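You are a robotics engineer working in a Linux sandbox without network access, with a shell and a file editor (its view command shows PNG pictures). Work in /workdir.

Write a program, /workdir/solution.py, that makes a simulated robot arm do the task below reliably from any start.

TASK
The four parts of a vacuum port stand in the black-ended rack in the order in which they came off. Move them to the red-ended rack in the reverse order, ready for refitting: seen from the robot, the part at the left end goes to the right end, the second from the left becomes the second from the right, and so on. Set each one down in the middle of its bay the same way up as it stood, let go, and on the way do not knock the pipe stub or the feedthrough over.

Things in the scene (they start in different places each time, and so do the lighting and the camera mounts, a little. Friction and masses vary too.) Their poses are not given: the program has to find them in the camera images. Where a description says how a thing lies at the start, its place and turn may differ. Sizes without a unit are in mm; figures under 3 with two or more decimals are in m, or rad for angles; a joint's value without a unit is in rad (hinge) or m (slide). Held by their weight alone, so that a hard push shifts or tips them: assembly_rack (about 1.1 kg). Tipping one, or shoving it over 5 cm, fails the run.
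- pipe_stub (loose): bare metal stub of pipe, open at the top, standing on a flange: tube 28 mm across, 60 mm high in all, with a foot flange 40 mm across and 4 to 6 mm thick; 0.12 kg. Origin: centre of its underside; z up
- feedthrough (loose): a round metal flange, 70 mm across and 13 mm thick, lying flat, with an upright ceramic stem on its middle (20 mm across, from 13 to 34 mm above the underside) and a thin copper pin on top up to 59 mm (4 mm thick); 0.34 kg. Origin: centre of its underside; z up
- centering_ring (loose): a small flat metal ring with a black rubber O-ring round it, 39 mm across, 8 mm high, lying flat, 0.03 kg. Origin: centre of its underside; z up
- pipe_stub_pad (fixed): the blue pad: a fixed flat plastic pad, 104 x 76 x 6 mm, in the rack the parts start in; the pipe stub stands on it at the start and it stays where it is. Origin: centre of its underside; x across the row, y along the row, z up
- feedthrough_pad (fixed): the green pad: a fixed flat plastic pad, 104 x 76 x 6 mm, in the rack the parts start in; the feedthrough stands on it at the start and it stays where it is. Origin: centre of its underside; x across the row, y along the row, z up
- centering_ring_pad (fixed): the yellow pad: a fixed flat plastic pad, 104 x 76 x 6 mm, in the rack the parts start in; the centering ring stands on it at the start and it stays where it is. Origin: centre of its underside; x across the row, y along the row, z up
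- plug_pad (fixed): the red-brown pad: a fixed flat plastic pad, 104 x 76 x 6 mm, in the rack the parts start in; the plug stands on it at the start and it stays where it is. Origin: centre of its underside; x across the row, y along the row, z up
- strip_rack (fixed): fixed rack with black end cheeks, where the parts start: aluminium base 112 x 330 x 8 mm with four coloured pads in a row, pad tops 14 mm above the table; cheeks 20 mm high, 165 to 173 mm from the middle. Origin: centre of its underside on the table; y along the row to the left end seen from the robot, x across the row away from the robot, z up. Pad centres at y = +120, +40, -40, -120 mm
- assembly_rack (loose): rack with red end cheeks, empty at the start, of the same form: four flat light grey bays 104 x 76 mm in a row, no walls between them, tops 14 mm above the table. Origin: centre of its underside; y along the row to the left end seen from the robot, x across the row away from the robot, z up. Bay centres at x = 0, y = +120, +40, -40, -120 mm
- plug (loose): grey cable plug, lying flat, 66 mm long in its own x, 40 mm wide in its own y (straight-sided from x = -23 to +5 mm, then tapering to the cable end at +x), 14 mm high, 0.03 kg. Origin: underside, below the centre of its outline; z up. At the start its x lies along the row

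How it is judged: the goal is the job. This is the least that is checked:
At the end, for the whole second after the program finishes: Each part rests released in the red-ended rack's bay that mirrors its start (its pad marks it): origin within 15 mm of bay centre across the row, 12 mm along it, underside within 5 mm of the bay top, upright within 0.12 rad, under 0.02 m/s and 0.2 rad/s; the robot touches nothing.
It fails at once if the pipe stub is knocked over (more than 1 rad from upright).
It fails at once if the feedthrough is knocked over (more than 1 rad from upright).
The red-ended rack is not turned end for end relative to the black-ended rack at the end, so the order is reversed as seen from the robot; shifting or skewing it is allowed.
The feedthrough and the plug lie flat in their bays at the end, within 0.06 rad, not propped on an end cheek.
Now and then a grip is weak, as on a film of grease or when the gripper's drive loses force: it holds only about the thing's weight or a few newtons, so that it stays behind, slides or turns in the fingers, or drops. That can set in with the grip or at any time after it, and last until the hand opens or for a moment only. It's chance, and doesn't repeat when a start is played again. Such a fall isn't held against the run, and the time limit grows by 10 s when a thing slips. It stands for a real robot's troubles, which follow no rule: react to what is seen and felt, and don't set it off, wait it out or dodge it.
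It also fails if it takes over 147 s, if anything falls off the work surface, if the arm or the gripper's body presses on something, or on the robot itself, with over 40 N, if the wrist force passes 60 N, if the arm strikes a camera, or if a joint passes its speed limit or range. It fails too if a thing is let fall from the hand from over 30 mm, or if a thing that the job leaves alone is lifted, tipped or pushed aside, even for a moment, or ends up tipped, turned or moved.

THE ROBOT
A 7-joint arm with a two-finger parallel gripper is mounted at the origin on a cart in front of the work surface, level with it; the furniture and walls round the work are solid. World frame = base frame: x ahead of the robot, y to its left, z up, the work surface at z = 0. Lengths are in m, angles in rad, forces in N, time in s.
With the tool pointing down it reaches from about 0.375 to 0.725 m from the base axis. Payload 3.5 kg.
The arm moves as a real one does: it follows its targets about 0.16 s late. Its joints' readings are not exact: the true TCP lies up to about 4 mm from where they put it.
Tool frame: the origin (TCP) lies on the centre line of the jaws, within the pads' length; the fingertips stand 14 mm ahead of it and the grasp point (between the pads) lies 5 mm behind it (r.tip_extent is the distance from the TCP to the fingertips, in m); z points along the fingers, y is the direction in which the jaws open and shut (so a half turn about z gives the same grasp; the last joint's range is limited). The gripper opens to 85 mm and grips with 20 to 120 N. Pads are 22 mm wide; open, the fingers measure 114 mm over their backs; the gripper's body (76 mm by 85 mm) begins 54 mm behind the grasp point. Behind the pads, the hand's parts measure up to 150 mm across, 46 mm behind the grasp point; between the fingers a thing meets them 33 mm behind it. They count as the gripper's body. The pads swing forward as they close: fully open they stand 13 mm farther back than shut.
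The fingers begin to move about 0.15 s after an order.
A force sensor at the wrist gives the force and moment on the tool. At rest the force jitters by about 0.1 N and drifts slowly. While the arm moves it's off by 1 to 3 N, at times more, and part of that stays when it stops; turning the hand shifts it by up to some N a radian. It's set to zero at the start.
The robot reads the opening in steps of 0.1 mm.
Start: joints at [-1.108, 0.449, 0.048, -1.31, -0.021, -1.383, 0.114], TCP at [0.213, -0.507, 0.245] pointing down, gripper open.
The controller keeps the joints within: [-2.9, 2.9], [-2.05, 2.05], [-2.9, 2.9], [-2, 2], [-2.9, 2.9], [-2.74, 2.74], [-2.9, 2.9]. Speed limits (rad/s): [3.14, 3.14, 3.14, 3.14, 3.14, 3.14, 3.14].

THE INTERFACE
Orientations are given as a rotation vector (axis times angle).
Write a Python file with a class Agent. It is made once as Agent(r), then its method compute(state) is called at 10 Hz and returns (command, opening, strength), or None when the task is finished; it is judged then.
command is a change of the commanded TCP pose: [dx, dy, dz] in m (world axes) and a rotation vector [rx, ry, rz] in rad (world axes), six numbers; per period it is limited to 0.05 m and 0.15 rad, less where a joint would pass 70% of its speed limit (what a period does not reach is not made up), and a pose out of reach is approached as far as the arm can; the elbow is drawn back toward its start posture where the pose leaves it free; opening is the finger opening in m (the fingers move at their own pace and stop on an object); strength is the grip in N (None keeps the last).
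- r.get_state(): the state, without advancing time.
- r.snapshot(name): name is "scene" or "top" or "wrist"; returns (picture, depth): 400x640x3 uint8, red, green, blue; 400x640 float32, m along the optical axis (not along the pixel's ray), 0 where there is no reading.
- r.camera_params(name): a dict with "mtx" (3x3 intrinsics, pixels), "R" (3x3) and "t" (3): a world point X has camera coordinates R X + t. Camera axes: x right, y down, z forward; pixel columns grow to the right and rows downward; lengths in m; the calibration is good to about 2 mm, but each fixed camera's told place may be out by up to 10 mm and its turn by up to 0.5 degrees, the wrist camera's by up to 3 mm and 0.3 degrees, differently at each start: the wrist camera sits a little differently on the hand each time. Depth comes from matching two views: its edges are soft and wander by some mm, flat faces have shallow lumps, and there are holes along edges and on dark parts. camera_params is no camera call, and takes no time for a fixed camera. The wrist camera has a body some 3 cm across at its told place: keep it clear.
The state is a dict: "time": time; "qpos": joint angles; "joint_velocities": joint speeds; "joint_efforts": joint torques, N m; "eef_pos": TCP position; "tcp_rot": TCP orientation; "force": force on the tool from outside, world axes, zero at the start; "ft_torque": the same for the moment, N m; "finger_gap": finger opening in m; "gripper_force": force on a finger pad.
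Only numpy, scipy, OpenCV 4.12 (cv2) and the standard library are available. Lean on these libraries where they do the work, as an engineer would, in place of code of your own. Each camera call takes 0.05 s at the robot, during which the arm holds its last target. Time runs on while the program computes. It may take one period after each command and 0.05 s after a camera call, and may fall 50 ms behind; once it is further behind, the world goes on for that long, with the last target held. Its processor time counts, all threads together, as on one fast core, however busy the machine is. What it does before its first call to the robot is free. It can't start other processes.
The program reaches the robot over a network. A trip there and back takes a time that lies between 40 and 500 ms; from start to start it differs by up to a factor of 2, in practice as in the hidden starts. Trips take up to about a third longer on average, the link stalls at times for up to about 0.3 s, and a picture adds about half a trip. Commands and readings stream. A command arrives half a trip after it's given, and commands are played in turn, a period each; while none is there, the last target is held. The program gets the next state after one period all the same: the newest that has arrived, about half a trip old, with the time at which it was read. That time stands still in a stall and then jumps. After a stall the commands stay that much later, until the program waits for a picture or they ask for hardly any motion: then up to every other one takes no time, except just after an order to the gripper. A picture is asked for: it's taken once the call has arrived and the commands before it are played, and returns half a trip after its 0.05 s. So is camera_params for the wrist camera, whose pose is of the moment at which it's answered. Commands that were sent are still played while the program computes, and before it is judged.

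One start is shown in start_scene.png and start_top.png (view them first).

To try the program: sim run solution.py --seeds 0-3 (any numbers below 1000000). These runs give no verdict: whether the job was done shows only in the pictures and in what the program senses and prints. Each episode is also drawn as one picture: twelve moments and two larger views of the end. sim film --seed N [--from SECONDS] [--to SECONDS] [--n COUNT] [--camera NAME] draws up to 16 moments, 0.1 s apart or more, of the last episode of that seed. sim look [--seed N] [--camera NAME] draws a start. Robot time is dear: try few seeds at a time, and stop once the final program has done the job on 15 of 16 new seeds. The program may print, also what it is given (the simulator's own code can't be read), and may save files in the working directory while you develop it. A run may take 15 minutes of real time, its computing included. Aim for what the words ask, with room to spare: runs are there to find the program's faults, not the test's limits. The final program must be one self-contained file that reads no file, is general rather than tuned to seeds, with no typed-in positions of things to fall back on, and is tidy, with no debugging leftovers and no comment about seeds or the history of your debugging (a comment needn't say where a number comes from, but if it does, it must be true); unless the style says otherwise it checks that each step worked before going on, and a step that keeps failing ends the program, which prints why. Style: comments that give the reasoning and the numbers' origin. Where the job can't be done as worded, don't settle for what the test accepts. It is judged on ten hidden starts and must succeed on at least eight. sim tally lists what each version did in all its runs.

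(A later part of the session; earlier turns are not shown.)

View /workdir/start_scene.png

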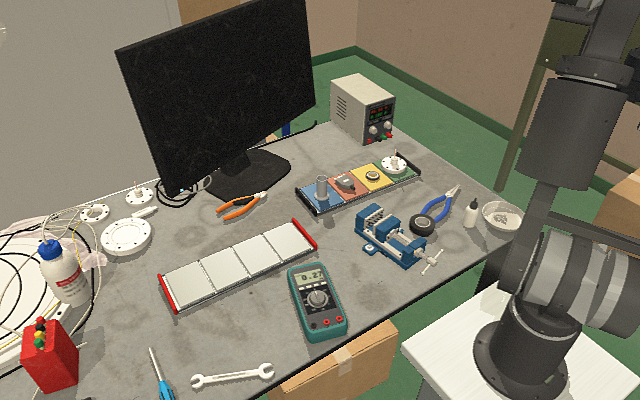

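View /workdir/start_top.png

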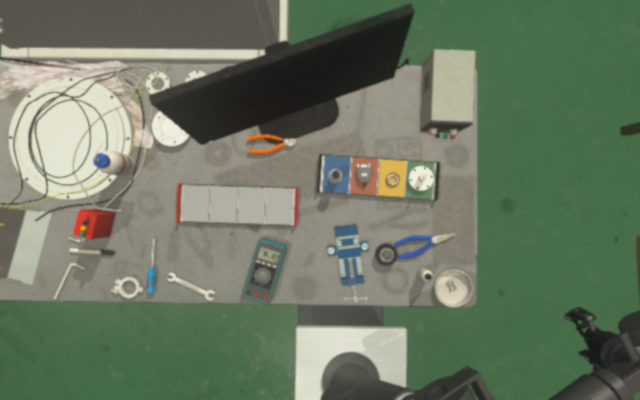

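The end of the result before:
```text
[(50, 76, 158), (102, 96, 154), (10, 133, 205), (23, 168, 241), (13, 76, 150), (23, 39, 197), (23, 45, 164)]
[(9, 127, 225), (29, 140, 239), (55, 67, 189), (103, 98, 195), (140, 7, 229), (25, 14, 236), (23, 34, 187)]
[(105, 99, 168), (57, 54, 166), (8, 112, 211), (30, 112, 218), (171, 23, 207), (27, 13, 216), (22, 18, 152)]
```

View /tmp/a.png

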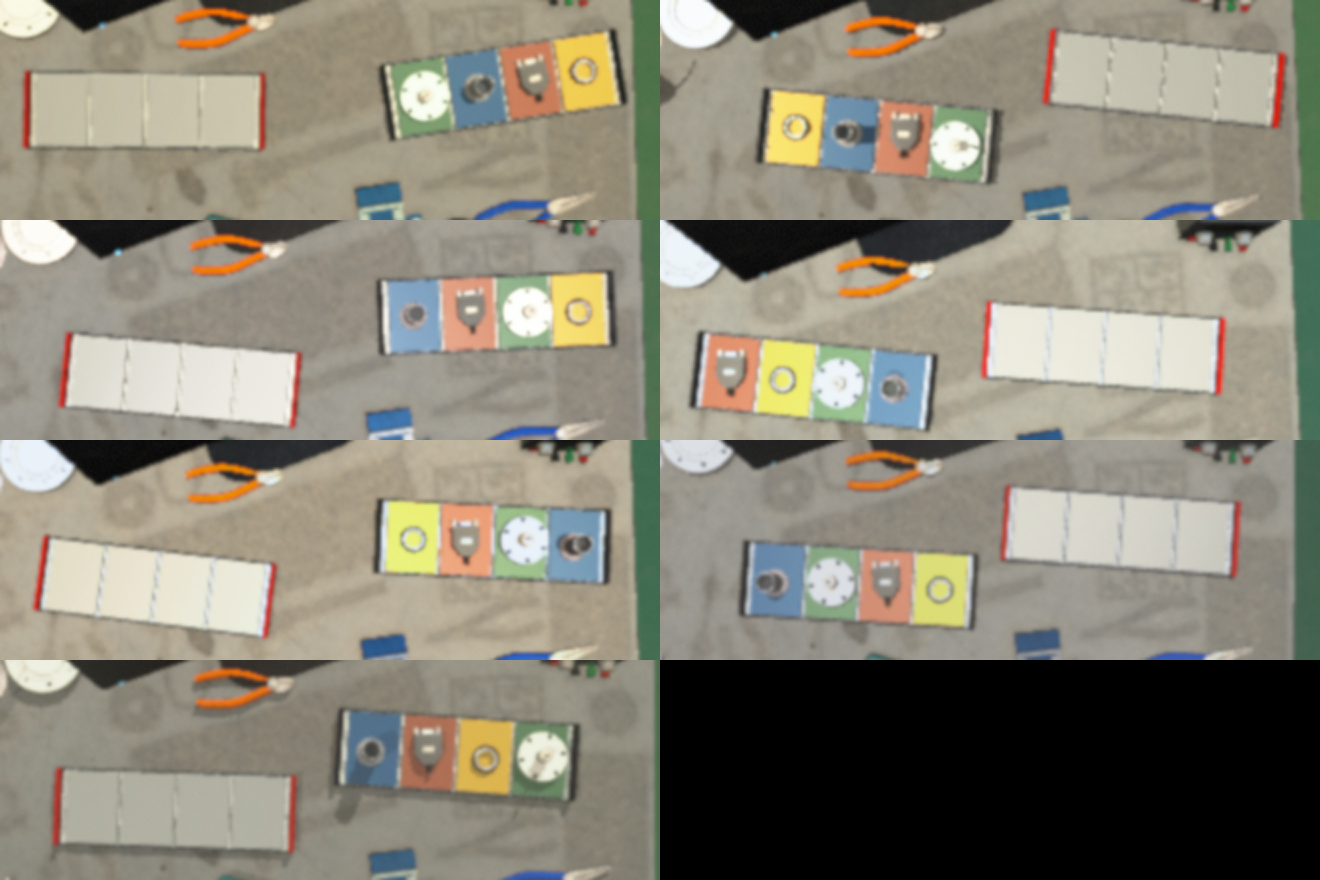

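```bash
cd /workdir; cat > probe1.py <<'E'
import numpy as np, pickle, time, cv2
from scipy.spatial.transform import Rotation as Ro
from scipy.optimize import linear_sum_assignment
np.set_printoptions(precision=4,suppress=True,linewidth=200)
def down(yaw): return Ro.from_euler('z',yaw)*Ro.from_euler('x',np.pi)
def rect(im,dep,c,centre,yaw,size,res,z):
    a=(np.arange(size[0])-(size[0]-1)/2)*res;b=(np.arange(size[1])-(size[1]-1)/2)*res
    A,B=np.meshgrid(a,b,indexing='ij')
    P=np.stack([centre[0]+A*np.cos(yaw)-B*np.sin(yaw),centre[1]+A*np.sin(yaw)+B*np.cos(yaw),A*0+z],-1)
    Q=(P@c['R'].T+c['t']);U=Q@c['mtx'].T
    u=(U[...,0]/U[...,2]).astype('f4');v=(U[...,1]/U[...,2]).astype('f4')
    return cv2.remap(im,u,v,cv2.INTER_LINEAR),cv2.remap(dep,u,v,cv2.INTER_NEAREST)-Q[...,2],P
def coarse(im,dep,c):
    best={'s':(-1,),'d':(-1,)}
    for yaw in np.arange(-.4,.41,.04):
        I,D,P=rect(im,dep,c,(.55,0),yaw,(150,380),.004,.014)
        h,s,v=cv2.split(cv2.cvtColor(I,cv2.COLOR_RGB2HSV));ok=abs(D)<.06
        M=[(h>92)&(h<118)&(s>50),(h>38)&(h<85)&(s>30),(h>17)&(h<36)&(s>85),(h>2)&(h<16)&(s>80)]
        M=np.array([cv2.blur((m&ok).astype('f4'),(19,25)) for m in M])
        S=np.array([np.roll(M,-k,2) for k in (30,10,-10,-30)])
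        sc=S.max(1).sum(0)+S.max(0).sum(0);i=np.unravel_index(sc.argmax(),sc.shape)
        if sc[i]>best['s'][0]: best['s']=(sc[i],P[i][:2],yaw,linear_sum_assignment(-S[:,:,i[0],i[1]])[1])
        red=cv2.blur((((h<7)|(h>170))&(s>100)&ok).astype('f4'),(3,27))
        sc=np.minimum(np.roll(red,42,1),np.roll(red,-42,1));i=np.unravel_index(sc.argmax(),sc.shape)
        if sc[i]>best['d'][0]: best['d']=(sc[i],P[i][:2],yaw)
    return best
class Agent:
    def __init__(s,r):
        s.r=r;s.g=s.run();s.open=.085;s.log=[];s.shots={}
    def compute(s,st):
        s.st=st
        try: c=next(s.g)
        except StopIteration:
            pickle.dump((s.shots,s.log),open('data/p1_%d.pkl'%int(time.time()*1000),'wb'));return None
        s.log.append((st,s.p.copy(),s.yaw,s.open))
        return c,s.open,40
    def move(s,p,yaw,v=.3):
        p=np.array(p);p0=s.p.copy();y0=s.yaw
        n=int(max(np.linalg.norm(p-p0)/v,abs(yaw-y0)/1.2)*15.7)+2
        for k in range(1,n+1):
            f=.5-.5*np.cos(np.pi*k/n);q=p0+(p-p0)*f;y=y0+(yaw-y0)*f
            c=np.r_[q-s.p,0,0,y-s.yaw];s.p=q;s.yaw=y;yield c
    def wait(s,n):
        for _ in range(n): yield np.zeros(6)
    def shot(s,name):
        yield from s.wait(4)
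        a=s.r.snapshot('wrist');st=s.r.get_state();c=s.r.camera_params('wrist')
        s.shots[name]=a+(c,st,s.r.get_state())
        print(name,st['time'],s.r.get_state()['time'],(st['eef_pos']-s.p),(Ro.from_rotvec(st['tcp_rot'])*down(s.yaw).inv()).as_rotvec(),st['qpos'],st['force'])
    def run(s):
        r=s.r
        for n in('top','scene'): s.shots[n]=r.snapshot(n)+(r.camera_params(n),)
        b=coarse(*s.shots['top']);print(b);s.shots['b']=b
        s.p=s.st['eef_pos'].copy();R=Ro.from_rotvec(s.st['tcp_rot']);m=R.as_matrix();s.yaw=np.arctan2(m[1,0],m[0,0])
        yield np.r_[0,0,0,(down(s.yaw)*R.inv()).as_rotvec()]
        yield from s.move((.42,-.25,.24),-.5)
        _,c,y=b['d'];yield from s.move((c[0]-.06,c[1],.17),y);yield from s.shot('dst')
        _,c,y,o=b['s'];yield from s.move((c[0]-.06,c[1],.17),y);yield from s.shot('src')
        for k,off in enumerate((.12,.04,-.04,-.12)):
            q=c+off*np.array([-np.sin(y),np.cos(y)])
            yield from s.move((*q,.11),y-np.pi/2);yield from s.shot('part%d'%o[k])
        for g in(.055,.04,.028,.02,0):
            s.open=g;yield from s.wait(6);yield from s.shot('g%d'%(g*1000))
        _,c,y=b['d'];q=c+.04*np.array([-np.sin(y),np.cos(y)]);s.open=.05
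        yield from s.move((*q,.11),y-np.pi/2)
        yield from s.move((*q,.04),y-np.pi/2);yield from s.shot('low')
        f0=s.st['force'][2]
        while s.st['force'][2]-f0<8 and s.p[2]>.012:
            s.p[2]-=.0004;yield np.r_[0,0,-.0004,0,0,0]
        yield from s.wait(5);yield from s.shot('touch')
        yield from s.move((*q,.11),y-np.pi/2)
E
sim run probe1.py --seeds 1-2; ls data pics
```

```text
seed 1: ran (35.76 s, 0.07 s of it while the program computed)
  peaks (forces smoothed over 0.04 s; joint_speed as a share of its limit): {'wrist_N': 12.38, 'joint_speed': 0.39}
  printed:
    {'s': (np.float32(5.9663157), array([ 0.5784, -0.1517]), np.float64(0.11999999999999977), array([1, 0, 3, 2])), 'd': (np.float32(0.6296296), array([0.5546, 0.3661]), np.float64(-0.0400000000000002))}
    dst 6.3333 6.4 [-0.0003 -0.0005  0.0024] [-0.0015 -0.0026 -0.0004] [ 0.5494  0.61    0.2971 -1.2545 -0.178  -1.3012  0.8834] [ 0.6487  2.8946 -0.1154]
    src 9.8667 9.9333 [-0.0007 -0.0005  0.0024] [-0.0007 -0.0025 -0.0009] [-0.1913  0.4805  0.0079 -1.4703 -0.0042 -1.1882 -0.3019] [0.9375 3.0003 0.1079]
    part1 12.6917 12.75 [0.0001 0.0002 0.0017] [-0.0027  0.0007  0.0002] [ 0.1391  0.6423 -0.158  -1.411   0.103  -1.0972  1.4156] [-0.8152  0.0245  0.6251]
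    part0 13.9 13.9667 [0.0002 0.     0.0021] [-0.0025  0.0003  0.001 ] [-0.0438  0.666  -0.0907 -1.3547  0.0593 -1.1236  1.3089] [-0.4339 -0.0355 -0.106 ]
    part3 15.1167 15.1917 [0.0001 0.0001 0.0021] [-0.0025  0.0003  0.0008] [-0.2118  0.7165 -0.0283 -1.2542  0.0175 -1.1709  1.21  ] [-0.8438 -0.2156 -0.0029]
    part2 16.35 16.425 [-0.      0.      0.0022] [-0.0025  0.0003  0.0008] [-0.3629  0.7941  0.0354 -1.1039 -0.0292 -1.2434  1.1214] [-0.7051 -0.3269  0.0728]
    g55 17.6167 17.675 [-0.0006 -0.0001  0.0023] [-0.0023  0.0014 -0.    ] [-0.3766  0.7882  0.0609 -1.1119 -0.0483 -1.2434  1.1327] [-0.7052 -0.0804 -0.0357]
    g40 18.8417 18.9167 [-0.0004 -0.0002  0.0023] [-0.0025  0.0007 -0.    ] [-0.3854  0.7848  0.0775 -1.1167 -0.0607 -1.242   1.1399] [-0.693  -0.0279  0.0492]
    g28 20.0667 20.15 [-0.0004 -0.0002  0.0023] [-0.0025  0.0007 -0.    ] [-0.3915  0.7825  0.089  -1.12   -0.0691 -1.2416  1.1449] [-0.8103 -0.2764  0.2352]
    g20 21.3167 21.3917 [-0.0004 -0.0002  0.0023] [-0.0025  0.0007 -0.    ] [-0.3956  0.781   0.0968 -1.1223 -0.0747 -1.2414  1.1483] [-0.7873 -0.4603  0.2565]
    g0 22.5417 22.6083 [-0.0004 -0.0002  0.0023] [-0.0026  0.0006 -0.    ] [-0.3984  0.78    0.102  -1.1238 -0.0785 -1.2412  1.1505] [-0.5863 -0.12    0.2704]
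    low 27.3583 27.45 [-0.0001 -0.0001  0.0028] [-0.0022  0.0001 -0.0001] [ 0.6395  0.9367  0.1493 -1.0207 -0.1309 -1.194   2.3879] [-0.9251 -0.5505  0.0763]
    touch 33.7083 33.7833 [-0.0004 -0.0003  0.0045] [-0.0034  0.0006  0.0025] [ 0.6454  0.9598  0.1366 -1.0313 -0.1242 -1.1605  2.3824] [-2.7291  0.2168 12.4422]
seed 2: ran (31.12 s, 0.07 s of it while the program computed)
  peaks (forces smoothed over 0.04 s; joint_speed as a share of its limit): {'wrist_N': 15.88, 'joint_speed': 0.36}
  printed:
    {'s': (np.float32(5.7178946), array([0.5384, 0.2673]), np.float64(-0.16000000000000014), array([2, 0, 3, 1])), 'd': (np.float32(0.7160494), array([ 0.6095, -0.1583]), np.float64(-0.12000000000000016))}
    dst 4.1 4.175 [-0.0003 -0.0004  0.0025] [-0.0018 -0.0029  0.0006] [-0.3431  0.5124  0.2371 -1.4125 -0.1241 -1.2281  0.0254] [-0.0484  0.6931  0.1035]
    src 7.2083 7.2833 [-0.0003 -0.0004  0.0024] [-0.0016 -0.0025 -0.0005] [ 0.486   0.4676  0.1776 -1.4834 -0.0886 -1.1972  0.8378] [0.0064 0.7611 0.1583]
    part2 10.05 10.1083 [-0.0005  0.0005  0.0011] [-0.003   0.0025  0.0006] [ 0.6825  0.8758  0.0079 -0.9574 -0.0071 -1.3123  2.4195] [-0.3377 -0.4801  0.2418]
    part0 11.275 11.35 [-0.0006 -0.0003  0.0023] [-0.0025  0.0022  0.0002] [ 0.6012  0.7384 -0.0031 -1.2105  0.0014 -1.196   2.3289] [-0.3988 -0.23    0.3443]
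    part3 12.4917 12.5583 [-0.0006 -0.0003  0.0023] [-0.0021  0.0019 -0.0004] [ 0.51    0.6355 -0.0189 -1.3956  0.0114 -1.1133  2.2209] [-0.1442 -0.7452 -0.053 ]
    part1 13.7083 13.8 [-0.0007 -0.0004  0.0023] [-0.002   0.0022 -0.0008] [ 0.4049  0.557  -0.0377 -1.5323  0.0217 -1.0554  2.0937] [-0.4213 -0.4014 -0.0395]
    g55 14.95 15.0167 [-0.0004 -0.0002  0.0023] [-0.0022  0.0013 -0.    ] [ 0.3958  0.5538 -0.0236 -1.5359  0.0125 -1.0541  2.1003] [-0.1581 -0.2154 -0.0714]
    g40 16.175 16.2417 [-0.0004 -0.0002  0.0023] [-0.0022  0.0014 -0.0001] [ 0.3896  0.5517 -0.0146 -1.5383  0.007  -1.0537  2.1045] [-0.2873 -0.2338 -0.0341]
    g28 17.45 17.525 [-0.0004 -0.0002  0.0023] [-0.0022  0.0014 -0.0001] [ 0.3854  0.5503 -0.0084 -1.5399  0.0033 -1.0535  2.1074] [-0.1823 -0.3342 -0.0141]
    g20 18.6917 18.75 [-0.0004 -0.0002  0.0023] [-0.0022  0.0014 -0.0001] [ 0.3824  0.5494 -0.0041 -1.541   0.0006 -1.0533  2.1094] [-0.2727 -0.381   0.0066]
    g0 19.9583 20.025 [-0.0005 -0.0002  0.0023] [-0.0023  0.0015 -0.    ] [ 0.3804  0.5487 -0.0011 -1.5418 -0.0011 -1.0533  2.1108] [-0.1778 -0.1669  0.0114]
    low 22.6833 22.7333 [-0.0001 -0.0002  0.0027] [-0.0024  0.0005  0.0001] [-0.1318  0.8037  0.0488 -1.2914 -0.0434 -1.0478  1.6145] [-0.4507 -0.4943  0.126 ]
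    touch 29.0583 29.1417 [-0.0003 -0.0002  0.0046] [-0.0039  0.002   0.0011] [-0.1427  0.824   0.0687 -1.3092 -0.0642 -1.0121  1.6278] [-3.5242  0.228  15.4718]
seed 1 drawn, picture: /workdir/pics/film_4_1.png
seed 2 drawn, picture: /workdir/pics/film_4_2.png
2 run
data:
p0_1799220310838.pkl
p0_1799220310954.pkl
p1_1799220745861.pkl
p1_1799220754230.pkl

pics:
film_4_1.png
film_4_2.png
look_1.png
look_10.png
look_11.png
look_12.png
look_13.png
look_2.png
look_3.png
look_4.png
look_5.png
look_6.png
look_7.png
look_8.png
look_9.png
```

```bash
cd /workdir; cat > an2.py <<'E'
import pickle,glob,numpy as np,cv2
np.set_printoptions(precision=4,suppress=True)
def cloud(dep,c):
    K=c['mtx'];v,u=np.mgrid[:400,:640]
    P=np.stack([(u-K[0,2])/K[0,0]*dep,(v-K[1,2])/K[1,1]*dep,dep],-1)
    return (P-c['t'])@c['R']
for f,o in zip(sorted(glob.glob('data/p1*')),'ab'):
    S,L=pickle.load(open(f,'rb'));out=[]
    for n in (('dst','src','part0','part3') if o=='a' else ('part1','part2','g0','touch')):
        im,dep,c=S[n][:3];P=cloud(dep,c)
        z=cv2.applyColorMap(np.clip((P[...,2]+.005)/.05*255,0,255).astype('u1'),cv2.COLORMAP_JET);z[dep==0]=0
        out.append(np.hstack([im[...,::-1],z]))
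    cv2.imwrite(f'/tmp/{o}.png',np.vstack(out))
    for st,p,y,op in L[-42:-5:2]: print(round(st['time'],2),p[2].round(4),st['eef_pos'][2].round(4),st['force'],st['finger_gap'],st['gripper_force'])
    print([ (round(st['time'],1),round(st['finger_gap'],4),round(st['gripper_force'],1)) for st,p,y,op in L if op<.08][:56])
E
python3 an2.py
```

View /tmp/a.png

View /tmp/b.png

View /workdir/pics/film_4_1.png

```text
25.23 0.0296 0.0333 [-0.1032 -0.4698  0.0704] 0.050050000000000004 0.0
25.43 0.0288 0.0329 [-0.3321 -0.5023 -0.0234] 0.050050000000000004 0.0
25.63 0.028 0.0321 [-0.2701 -0.5354  0.2392] 0.050050000000000004 0.0
25.83 0.0272 0.0313 [-0.2861 -0.5486  0.075 ] 0.050050000000000004 0.0
26.03 0.0264 0.0305 [-0.1775 -0.4006  0.1753] 0.050050000000000004 0.0
26.23 0.0256 0.0297 [-0.317  -0.7236  0.1861] 0.050050000000000004 0.0
26.37 0.0248 0.0292 [-0.3602 -0.5631 -0.2899] 0.050050000000000004 0.0
26.63 0.024 0.0281 [-0.3021 -0.6746  0.1165] 0.050050000000000004 0.0
26.83 0.0232 0.0273 [-0.2802 -0.7163  0.1256] 0.050050000000000004 0.0
27.04 0.0224 0.0265 [-0.4877 -0.5099  0.01  ] 0.050050000000000004 0.0
27.23 0.0216 0.0257 [-0.3654 -0.7674  0.005 ] 0.050050000000000004 0.0
27.43 0.0208 0.0249 [-0.6863 -0.5806  0.2403] 0.050050000000000004 0.0
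27.63 0.02 0.0241 [-0.4731 -0.7483 -0.1693] 0.050050000000000004 0.0
27.83 0.0192 0.0239 [-1.037  -0.3175  6.0943] 0.050050000000000004 2.9387887398479506
28.03 0.0192 0.0239 [-1.2558 -0.2689 10.3505] 0.050050000000000004 5.157663754653186
28.23 0.0192 0.0238 [-1.7411 -0.11   14.1222] 0.050050000000000004 6.988944700715365
28.36 0.0192 0.0238 [-2.3727  0.0722 14.3592] 0.050050000000000004 7.156173729454167
28.62 0.0192 0.0238 [-2.7393 -0.0556 14.9817] 0.050050000000000004 7.413115952076623
28.82 0.0253 0.0238 [-3.1566  0.0302 15.1267] 0.050050000000000004 7.548764712992124
[(13.6, 0.085, 0.0), (13.9, 0.085, 0.0), (14.0, 0.085, 0.0), (14.1, 0.0739, 0.0), (14.2, 0.0611, 0.0), (14.3, 0.055, 0.0), (14.4, 0.055, 0.0), (14.5, 0.055, 0.0), (14.6, 0.055, 0.0), (14.7, 0.055, 0.0), (14.8, 0.055, 0.0), (15.1, 0.055, 0.0), (15.2, 0.055, 0.0), (15.3, 0.0455, 0.0), (15.4, 0.04, 0.0), (15.5, 0.04, 0.0), (15.6, 0.04, 0.0), (15.7, 0.04, 0.0), (15.8, 0.04, 0.0), (15.9, 0.04, 0.0), (16.0, 0.04, 0.0), (16.3, 0.04, 0.0), (16.4, 0.04, 0.0), (16.5, 0.0294, 0.0), (16.6, 0.0281, 0.0), (16.7, 0.0281, 0.0), (16.8, 0.0281, 0.0), (16.8, 0.0281, 0.0), (17.0, 0.0281, 0.0), (17.1, 0.0281, 0.0), (17.2, 0.0281, 0.0), (17.6, 0.0281, 0.0), (17.7, 0.0281, 0.0), (17.8, 0.0202, 0.0), (17.9, 0.02, 0.0), (18.0, 0.02, 0.0), (18.1, 0.02, 0.0), (18.2, 0.02, 0.0), (18.3, 0.02, 0.0), (18.4, 0.02, 0.0), (18.5, 0.02, 0.0), (18.8, 0.02, 0.0), (18.9, 0.02, 0.0), (19.0, 0.0195, 0.0), (19.1, 0.0, 0.0), (19.2, 0.0, 0.0), (19.4, 0.0, 0.0), (19.4, 0.0, 0.0), (19.5, 0.0, 0.0), (19.6, 0.0, 0.0), (19.8, 0.0, 0.0), (20.1, 0.0, 0.0), (20.2, 0.0, 0.0), (20.3, 0.0096, 0.0), (20.4, 0.0271, 0.0), (20.5, 0.0407, 0.0)]
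29.95 0.0296 0.0333 [-0.6425 -0.2626 -0.1229] 0.050050000000000004 0.0
30.16 0.0288 0.0325 [-1.1518 -0.3996  0.0222] 0.050050000000000004 0.0
30.35 0.028 0.0317 [-0.7411 -0.3749  0.1419] 0.050050000000000004 0.0
30.55 0.0272 0.0309 [-0.8479 -0.1087  0.1664] 0.050050000000000004 0.0
30.75 0.0264 0.0301 [-1.1706 -0.2096  0.0179] 0.050050000000000004 0.0
30.95 0.0256 0.0293 [-0.758  -0.386  -0.0699] 0.050050000000000004 0.0
31.16 0.0248 0.0285 [-0.9434 -0.3778 -0.1624] 0.050050000000000004 0.0
31.35 0.024 0.0277 [-0.9289 -0.3671  0.3339] 0.050050000000000004 0.0
31.56 0.0232 0.0269 [-0.7814 -0.4119  0.379 ] 0.050050000000000004 0.0
31.76 0.0224 0.0261 [-0.8791 -0.2628  0.2235] 0.050050000000000004 0.0
31.95 0.0216 0.0253 [-1.173  -0.2361  0.0809] 0.050050000000000004 0.0
32.14 0.0208 0.0245 [-0.8498 -0.3701 -0.119 ] 0.050050000000000004 0.0
32.35 0.02 0.0239 [-1.4237 -0.3817  2.2976] 0.050050000000000004 1.0356085892999545
32.54 0.0192 0.0238 [-1.9008 -0.0674  7.005 ] 0.050050000000000004 3.3433568431064487
32.75 0.0192 0.0237 [-2.5752 -0.2298 10.7035] 0.050050000000000004 5.228498799260706
32.95 0.0192 0.0237 [-2.7426  0.0621 12.4665] 0.050050000000000004 6.047534120734781
33.16 0.0192 0.0237 [-2.6668  0.0261 12.401 ] 0.050050000000000004 6.090218655299395
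33.34 0.0192 0.0237 [-2.6759  0.0809 12.5804] 0.050050000000000004 6.103485971689224
33.55 0.0253 0.0237 [-2.5888  0.2758 12.4964] 0.050050000000000004 6.119880094192922
[(16.2, 0.085, 0.0), (16.5, 0.085, 0.0), (16.6, 0.085, 0.0), (16.7, 0.075, 0.0), (16.8, 0.0611, 0.0), (16.9, 0.055, 0.0), (17.0, 0.055, 0.0), (17.1, 0.055, 0.0), (17.2, 0.055, 0.0), (17.3, 0.055, 0.0), (17.4, 0.055, 0.0), (17.8, 0.055, 0.0), (17.9, 0.055, 0.0), (18.0, 0.0455, 0.0), (18.1, 0.04, 0.0), (18.2, 0.04, 0.0), (18.3, 0.04, 0.0), (18.4, 0.04, 0.0), (18.5, 0.04, 0.0), (18.6, 0.04, 0.0), (18.7, 0.04, 0.0), (19.0, 0.04, 0.0), (19.1, 0.04, 0.0), (19.2, 0.0294, 0.0), (19.3, 0.0281, 0.0), (19.4, 0.0281, 0.0), (19.5, 0.0281, 0.0), (19.6, 0.0281, 0.0), (19.7, 0.0281, 0.0), (19.8, 0.0281, 0.0), (19.9, 0.0281, 0.0), (20.2, 0.0281, 0.0), (20.4, 0.0281, 0.0), (20.5, 0.0201, 0.0), (20.6, 0.02, 0.0), (20.6, 0.02, 0.0), (20.8, 0.02, 0.0), (20.9, 0.02, 0.0), (20.9, 0.02, 0.0), (21.1, 0.02, 0.0), (21.1, 0.02, 0.0), (21.5, 0.02, 0.0), (21.6, 0.02, 0.0), (21.7, 0.0117, 0.0), (21.8, 0.0, 0.0), (21.9, 0.0, 0.0), (22.0, 0.0, 0.0), (22.1, 0.0, 0.0), (22.2, 0.0, 0.0), (22.3, 0.0, 0.0), (22.4, 0.0, 0.0), (22.7, 0.0, 0.0), (22.8, 0.0, 0.0), (22.9, 0.0096, 0.0), (23.0, 0.0245, 0.0), (23.1, 0.0395, 0.0)]
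```

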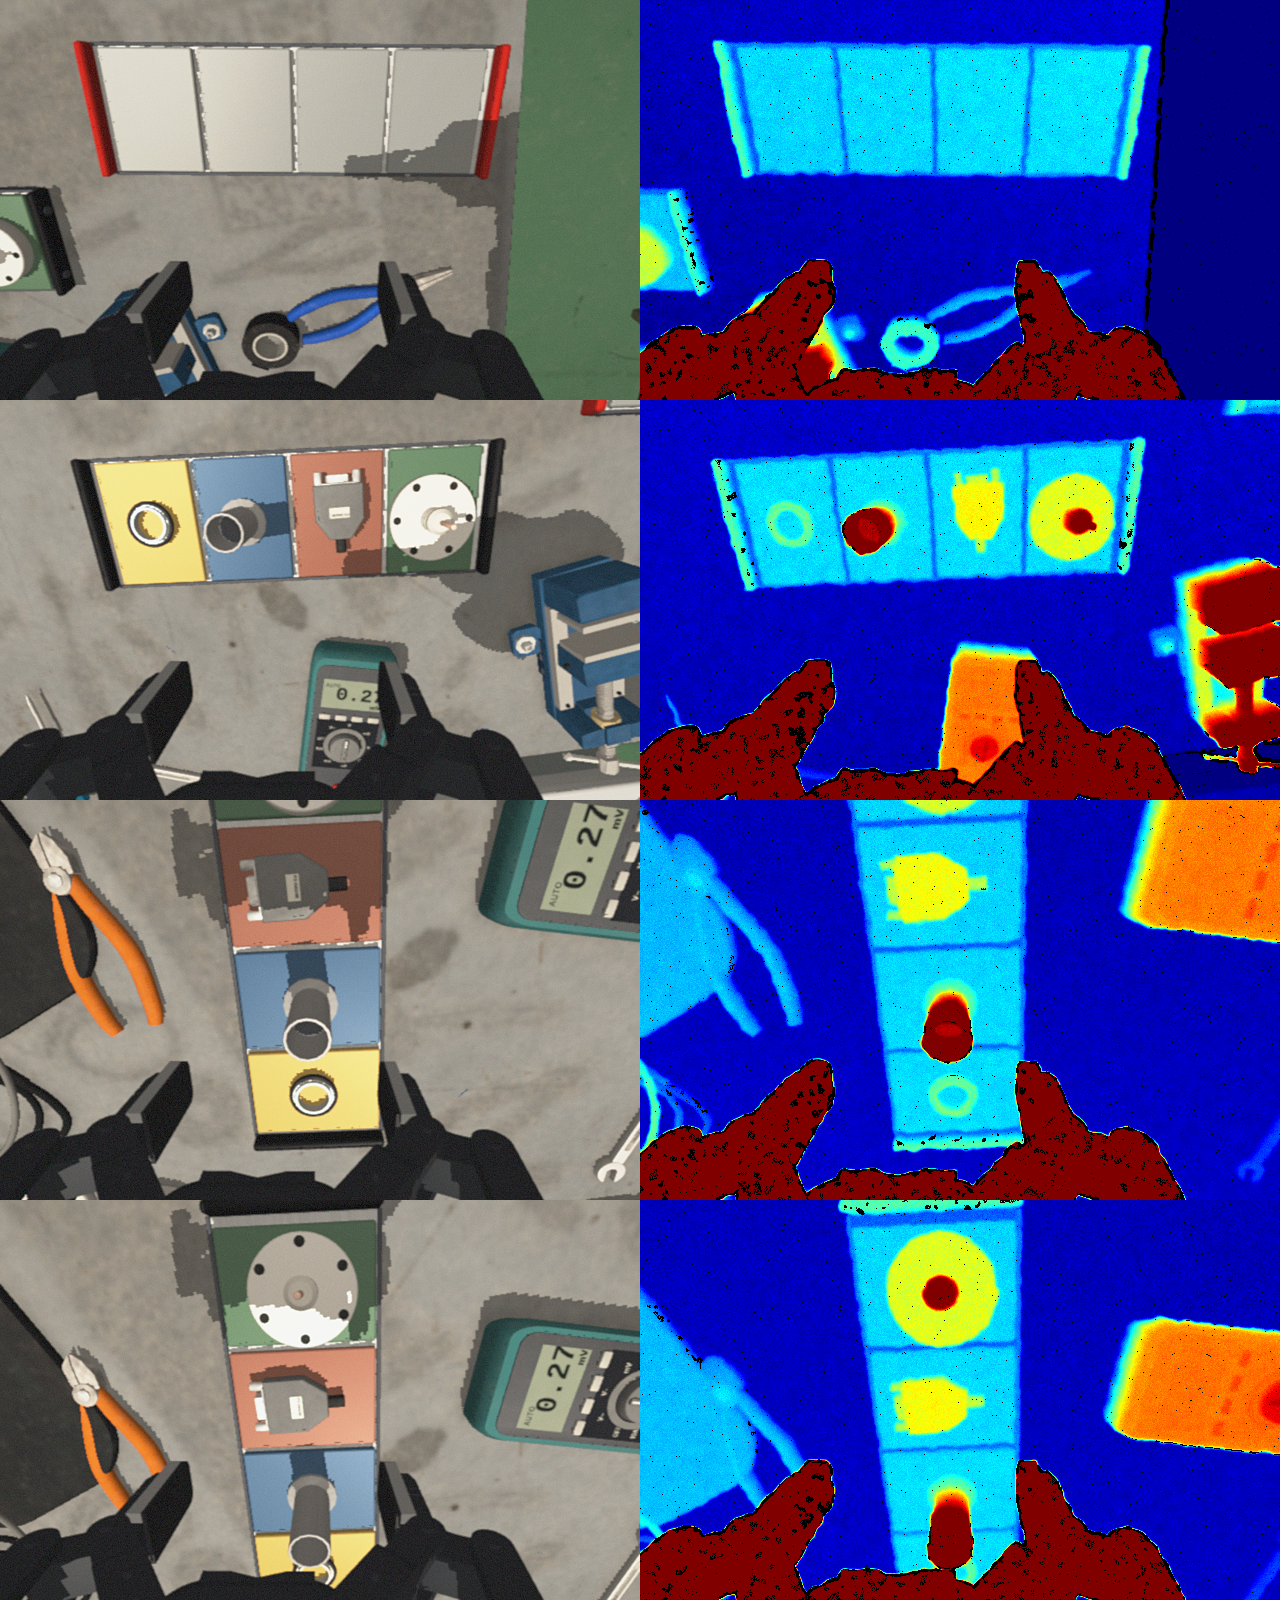

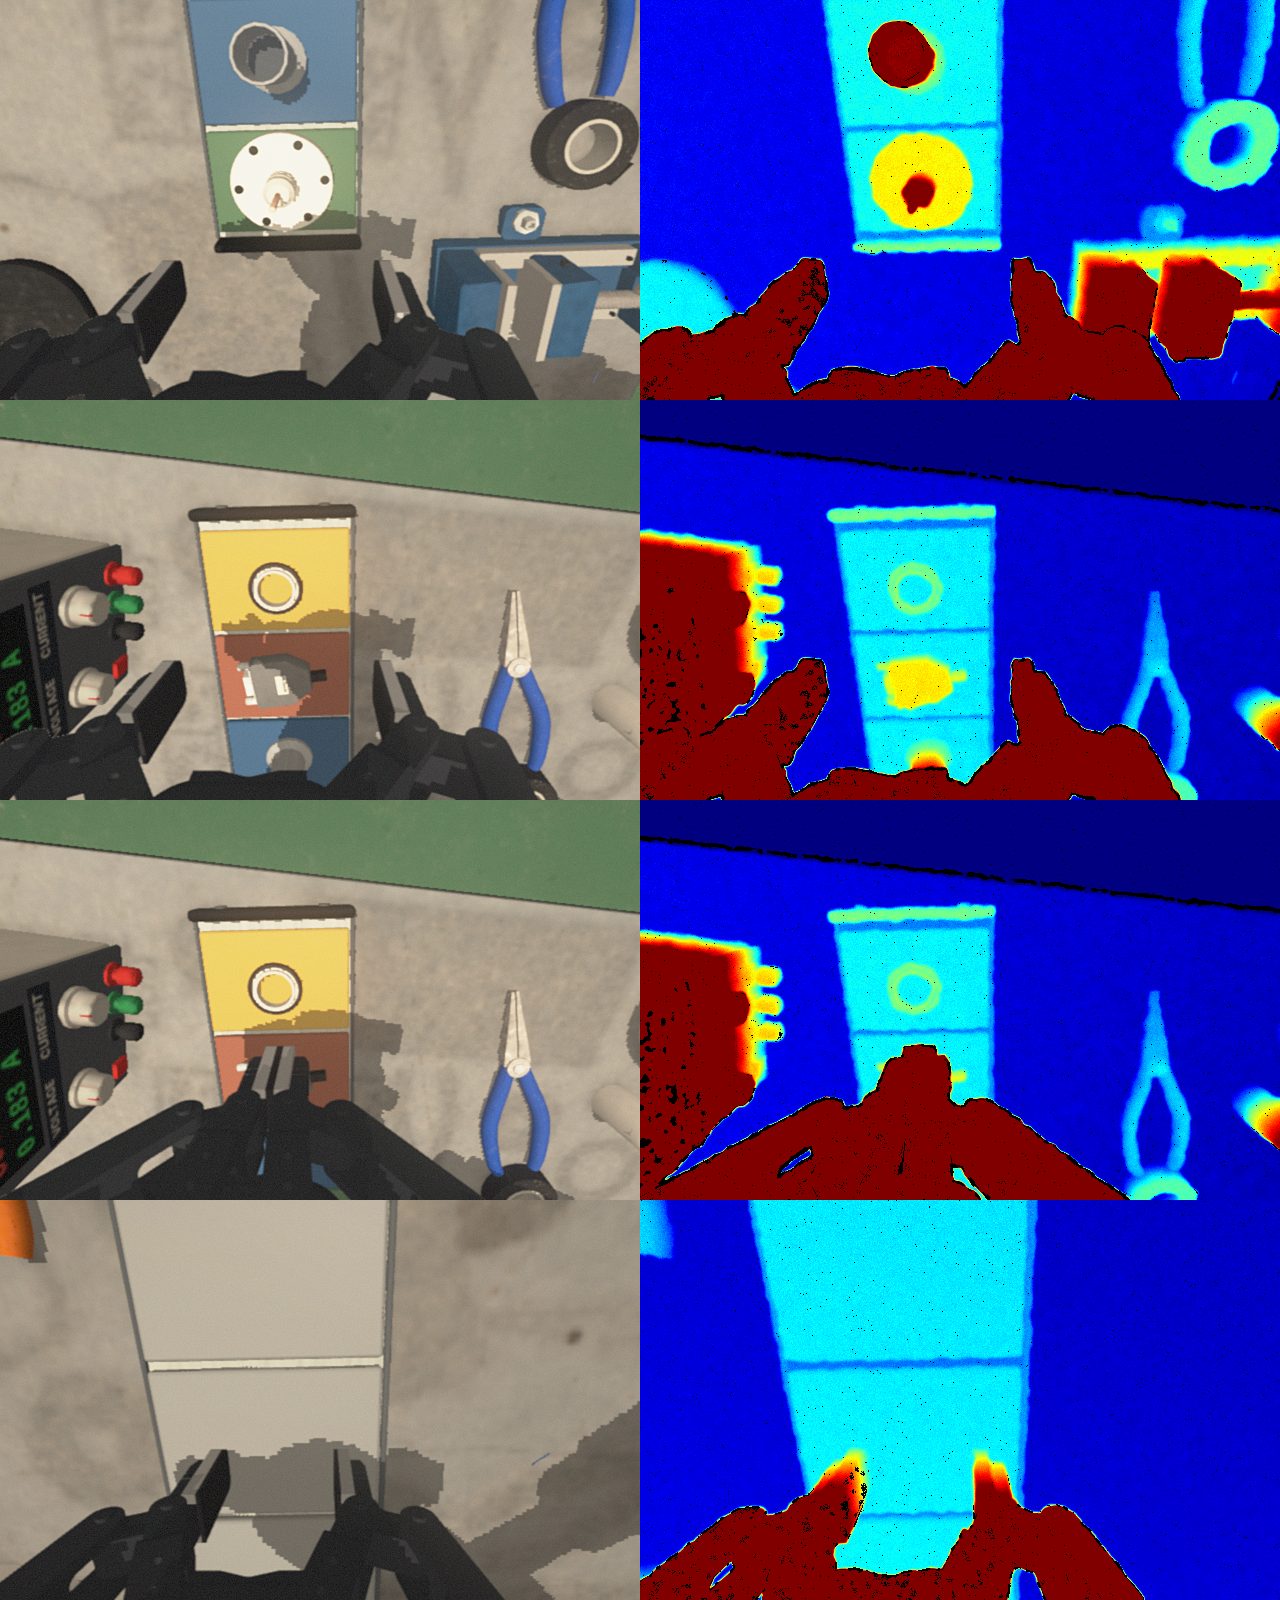

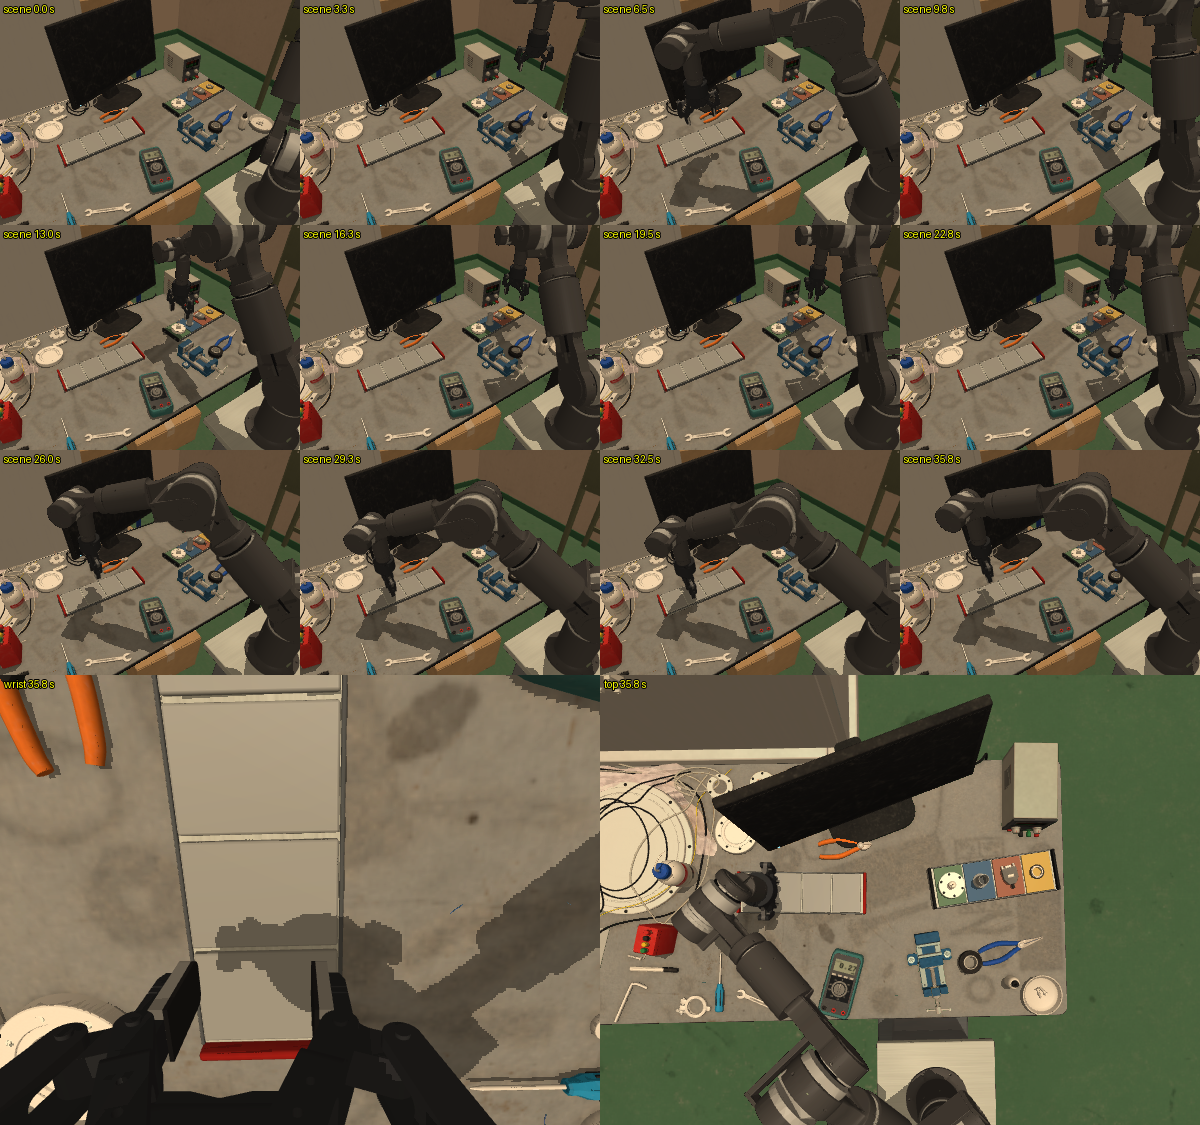

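```bash
cd /workdir; cat > an3.py <<'E'
import pickle,glob,numpy as np,cv2
from scipy.spatial.transform import Rotation as Ro
np.set_printoptions(precision=4,suppress=True)
def cloud(dep,c):
    K=c['mtx'];v,u=np.mgrid[:400,:640]
    P=np.stack([(u-K[0,2])/K[0,0]*dep,(v-K[1,2])/K[1,1]*dep,dep],-1)
    return (P-c['t'])@c['R']
def sc(a,b,ra,rb,s=4000):
    im=np.zeros((int((rb[1]-rb[0])*s),int((ra[1]-ra[0])*s)))
    i=((b-rb[0])*s).astype(int);j=((a-ra[0])*s).astype(int);ok=(i>=0)&(j>=0)&(i<im.shape[0])&(j<im.shape[1])
    np.add.at(im,(i[ok],j[ok]),1);im=cv2.cvtColor(np.clip(im*90,0,255).astype('u1'),cv2.COLOR_GRAY2BGR)
    for x in np.arange(-.1,.1,.01):
        c=(0,0,255) if abs(x)<1e-6 else (90,40,0)
        J=int((x-ra[0])*s);I=int((x-rb[0])*s)
        if 0<=J<im.shape[1]: im[:,J]=np.maximum(im[:,J],c)
        if 0<=I<im.shape[0]: im[I]=np.maximum(im[I],c)
    return im
out=[]
for f in sorted(glob.glob('data/p1*')):
    S,L=pickle.load(open(f,'rb'))
    for n in ('dst','g40'):
        im,dep,c,st=S[n][:4];R=Ro.from_rotvec(st['tcp_rot']).as_matrix();T=(cloud(dep,c)[dep>0]-st['eef_pos'])@R;T=T[(T[:,2]<.03)]
        out.append(np.hstack([sc(T[:,1],T[:,2],(-.08,.08),(-.07,.02)),sc(T[:,0],T[:,2],(-.03,.04),(-.07,.02)),sc(T[T[:,2]>-.02,1],T[T[:,2]>-.02,0],(-.06,.06),(-.045,.045))[:360]]))
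    for n in S:
        if n in('top','scene','b'):continue
        im,dep,c,st=S[n][:4];P=cloud(dep,c)[dep>0];Q=P[abs(P[:,2])<.006]
        A=np.c_[Q[:,:2]-st['eef_pos'][:2],np.ones(len(Q))];k=np.linalg.lstsq(A,Q[:,2],rcond=None)[0]
        for _ in range(3):
            ok=abs(A@k-Q[:,2])<.0015;k=np.linalg.lstsq(A[ok],Q[ok,2],rcond=None)[0]
        print(n,st['eef_pos'],k,np.std((A@k-Q[:,2])[ok]).round(5))
cv2.imwrite('/tmp/a.png',np.vstack(out))
E
python3 an3.py
```

View /tmp/a.png

```text
dst [ 0.5492 -0.1586  0.1725] [ 0.0039 -0.003  -0.002 ] 0.00066
src [0.4781 0.2669 0.1724] [ 0.0028 -0.0001 -0.0018] 0.00065
part2 [0.557  0.3863 0.1111] [-0.0006  0.0022 -0.0028] 0.00062
part0 [0.5442 0.3064 0.1123] [ 0.0015  0.003  -0.002 ] 0.00062
part3 [0.5315 0.2275 0.1123] [ 0.0014  0.0022 -0.0019] 0.00063
part1 [0.5186 0.1484 0.1123] [ 0.0017  0.0015 -0.0018] 0.00063
g55 [0.5189 0.1486 0.1123] [ 0.0012  0.0016 -0.0018] 0.00063
g40 [0.5189 0.1486 0.1123] [ 0.0012  0.0017 -0.0018] 0.00063
g28 [0.5189 0.1486 0.1123] [ 0.0012  0.0016 -0.0018] 0.00063
g20 [0.5189 0.1486 0.1123] [ 0.0012  0.0017 -0.0018] 0.00063
g0 [0.5188 0.1486 0.1123] [ 0.0014  0.0018 -0.0018] 0.00063
low [ 0.6141 -0.1188  0.0427] [ 0.0009  0.0001 -0.0021] 0.00059
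touch [ 0.6139 -0.1188  0.0238] [ 0.0014  0.0002 -0.0018] 0.00058
dst [0.4944 0.3656 0.1724] [ 0.0011  0.0046 -0.0004] 0.00065
src [ 0.5177 -0.1522  0.1724] [ 0.0026 -0.0008 -0.0002] 0.00066
part1 [ 0.5641 -0.0324  0.1117] [0.0045 0.0008 0.0001] 0.00063
part0 [ 0.5738 -0.112   0.1121] [ 0.0041  0.0003 -0.0008] 0.00063
part3 [ 0.5832 -0.1914  0.1121] [ 0.0044  0.0002 -0.0007] 0.00062
part2 [ 0.5927 -0.2708  0.1122] [ 0.0046  0.0004 -0.0007] 0.00063
g55 [ 0.5921 -0.271   0.1123] [ 0.0049  0.0003 -0.0006] 0.00062
g40 [ 0.5923 -0.271   0.1123] [ 0.0047  0.0003 -0.0006] 0.00062
g28 [ 0.5923 -0.271   0.1123] [ 0.0047  0.0005 -0.0006] 0.00062
g20 [ 0.5923 -0.271   0.1123] [ 0.0047  0.0006 -0.0006] 0.00063
g0 [ 0.5923 -0.271   0.1123] [ 0.0048  0.0006 -0.0006] 0.00062
low [0.5561 0.406  0.0428] [ 0.0032  0.0047 -0.001 ] 0.00059
touch [0.5558 0.4058 0.0237] [ 0.0038  0.0047 -0.0007] 0.00058
```

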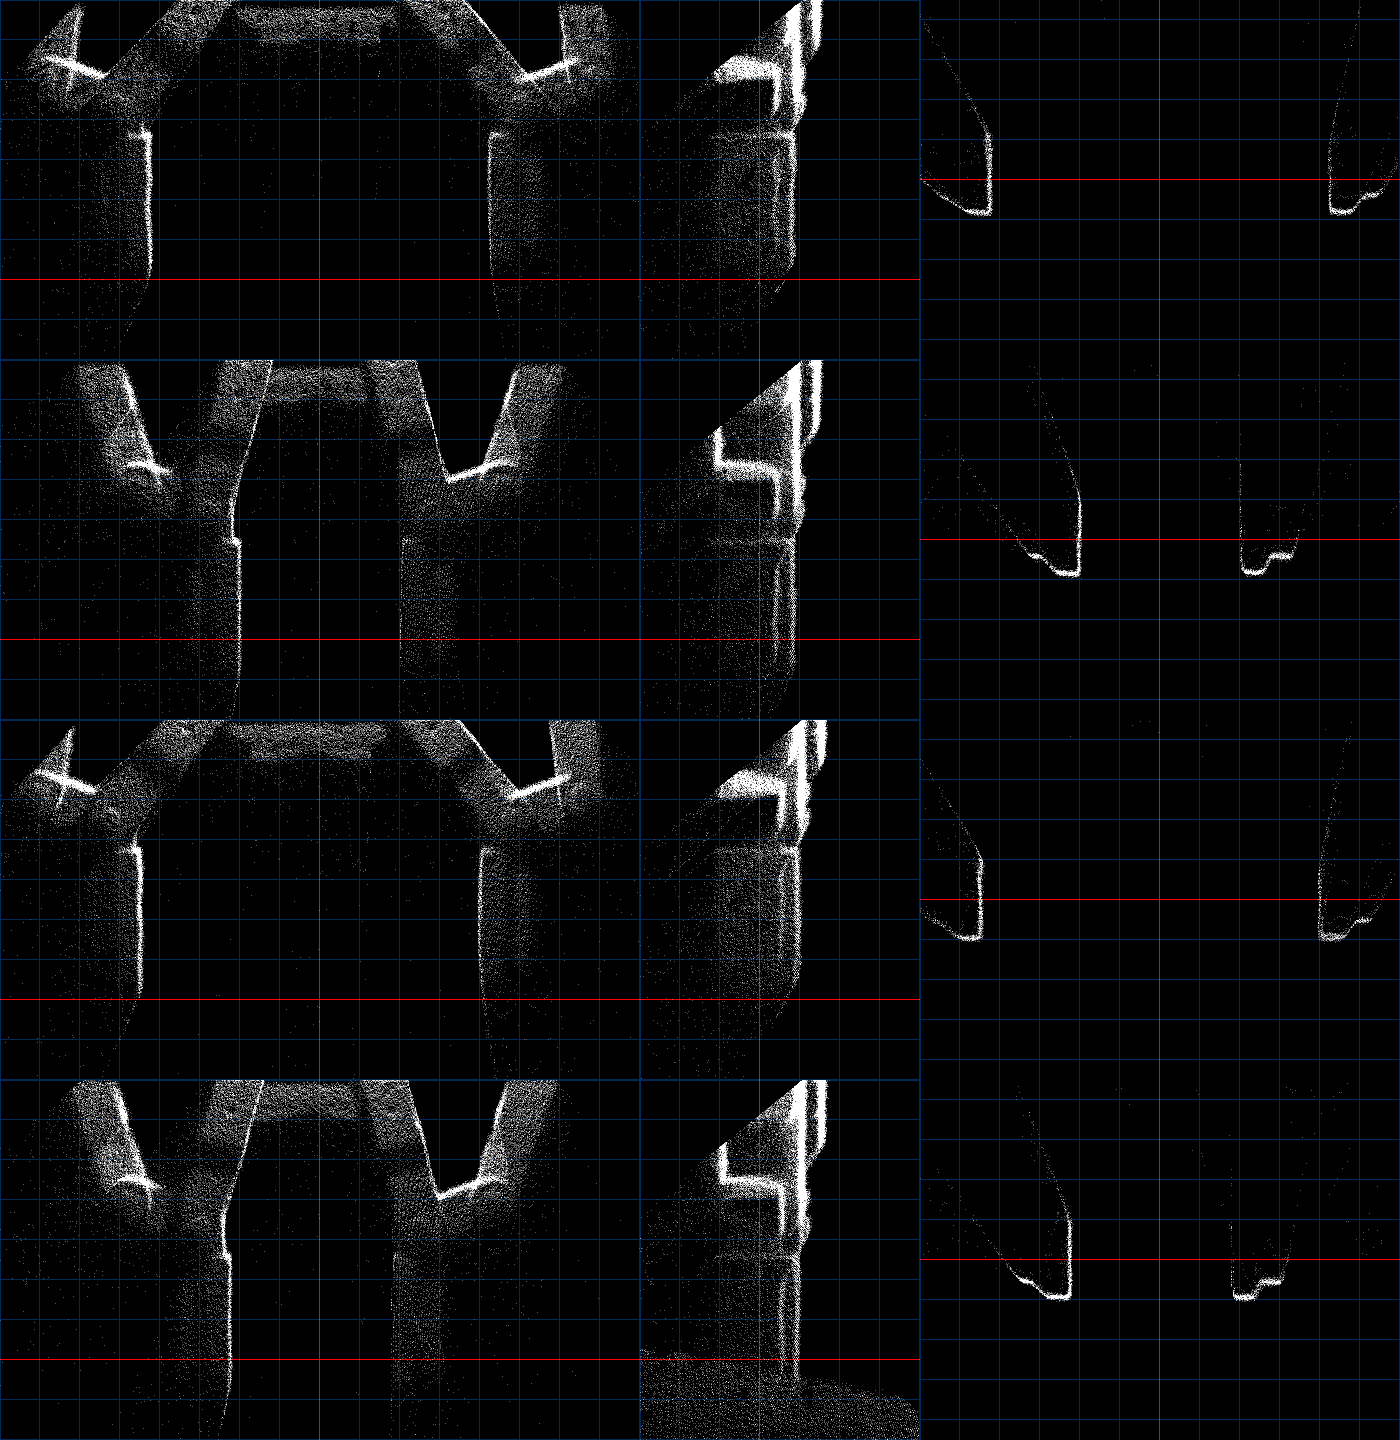

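```bash
cd /workdir; cat > an4.py <<'E'
exec(open('an3.py').read().split('out=[]')[0])
from probe1 import rect
S,L=pickle.load(open(sorted(glob.glob('data/p1*'))[0],'rb'))
_,c,y,o=S['b']['s'];rows=[];r2=[];r3=[]
for k,off in enumerate((.12,.04,-.04,-.12)):
    q=c+off*np.array([-np.sin(y),np.cos(y)])
    im,dep,cc,st=S['part%d'%o[max(k-1,0)]][:4];P=cloud(dep,cc)[dep>0];P[:,2]+=.002-.014
    m=(np.linalg.norm(P[:,:2]-q,axis=1)<.045)&(P[:,2]>.004)&(P[:,2]<.065);Q=P[m];ce=(Q[:,:2].max(0)+Q[:,:2].min(0))/2;ce=np.median(Q[:,:2],0)
    Q=P[(np.linalg.norm(P[:,:2]-ce,axis=1)<.04)]
    rows.append(sc(np.linalg.norm(Q[:,:2]-ce,axis=1),-Q[:,2],(0,.05),(-.065,.005),6000))
    I,D,_=rect(im,dep,cc,ce,y,(300,300),1/3000,.012+(.007 if o[k]==2 else .012));I=I[...,::-1].copy();I[::30]//=2;I[:,::30]//=2;r2.append(I)
    r3.append(cv2.applyColorMap(np.clip((-D+.016)/.02*255,0,255).astype('u1'),cv2.COLORMAP_JET))
cv2.imwrite('/tmp/a.png',np.vstack([np.hstack(rows),np.hstack(r2),np.hstack(r3)]))
E
python3 an4.py
```

View /tmp/a.png

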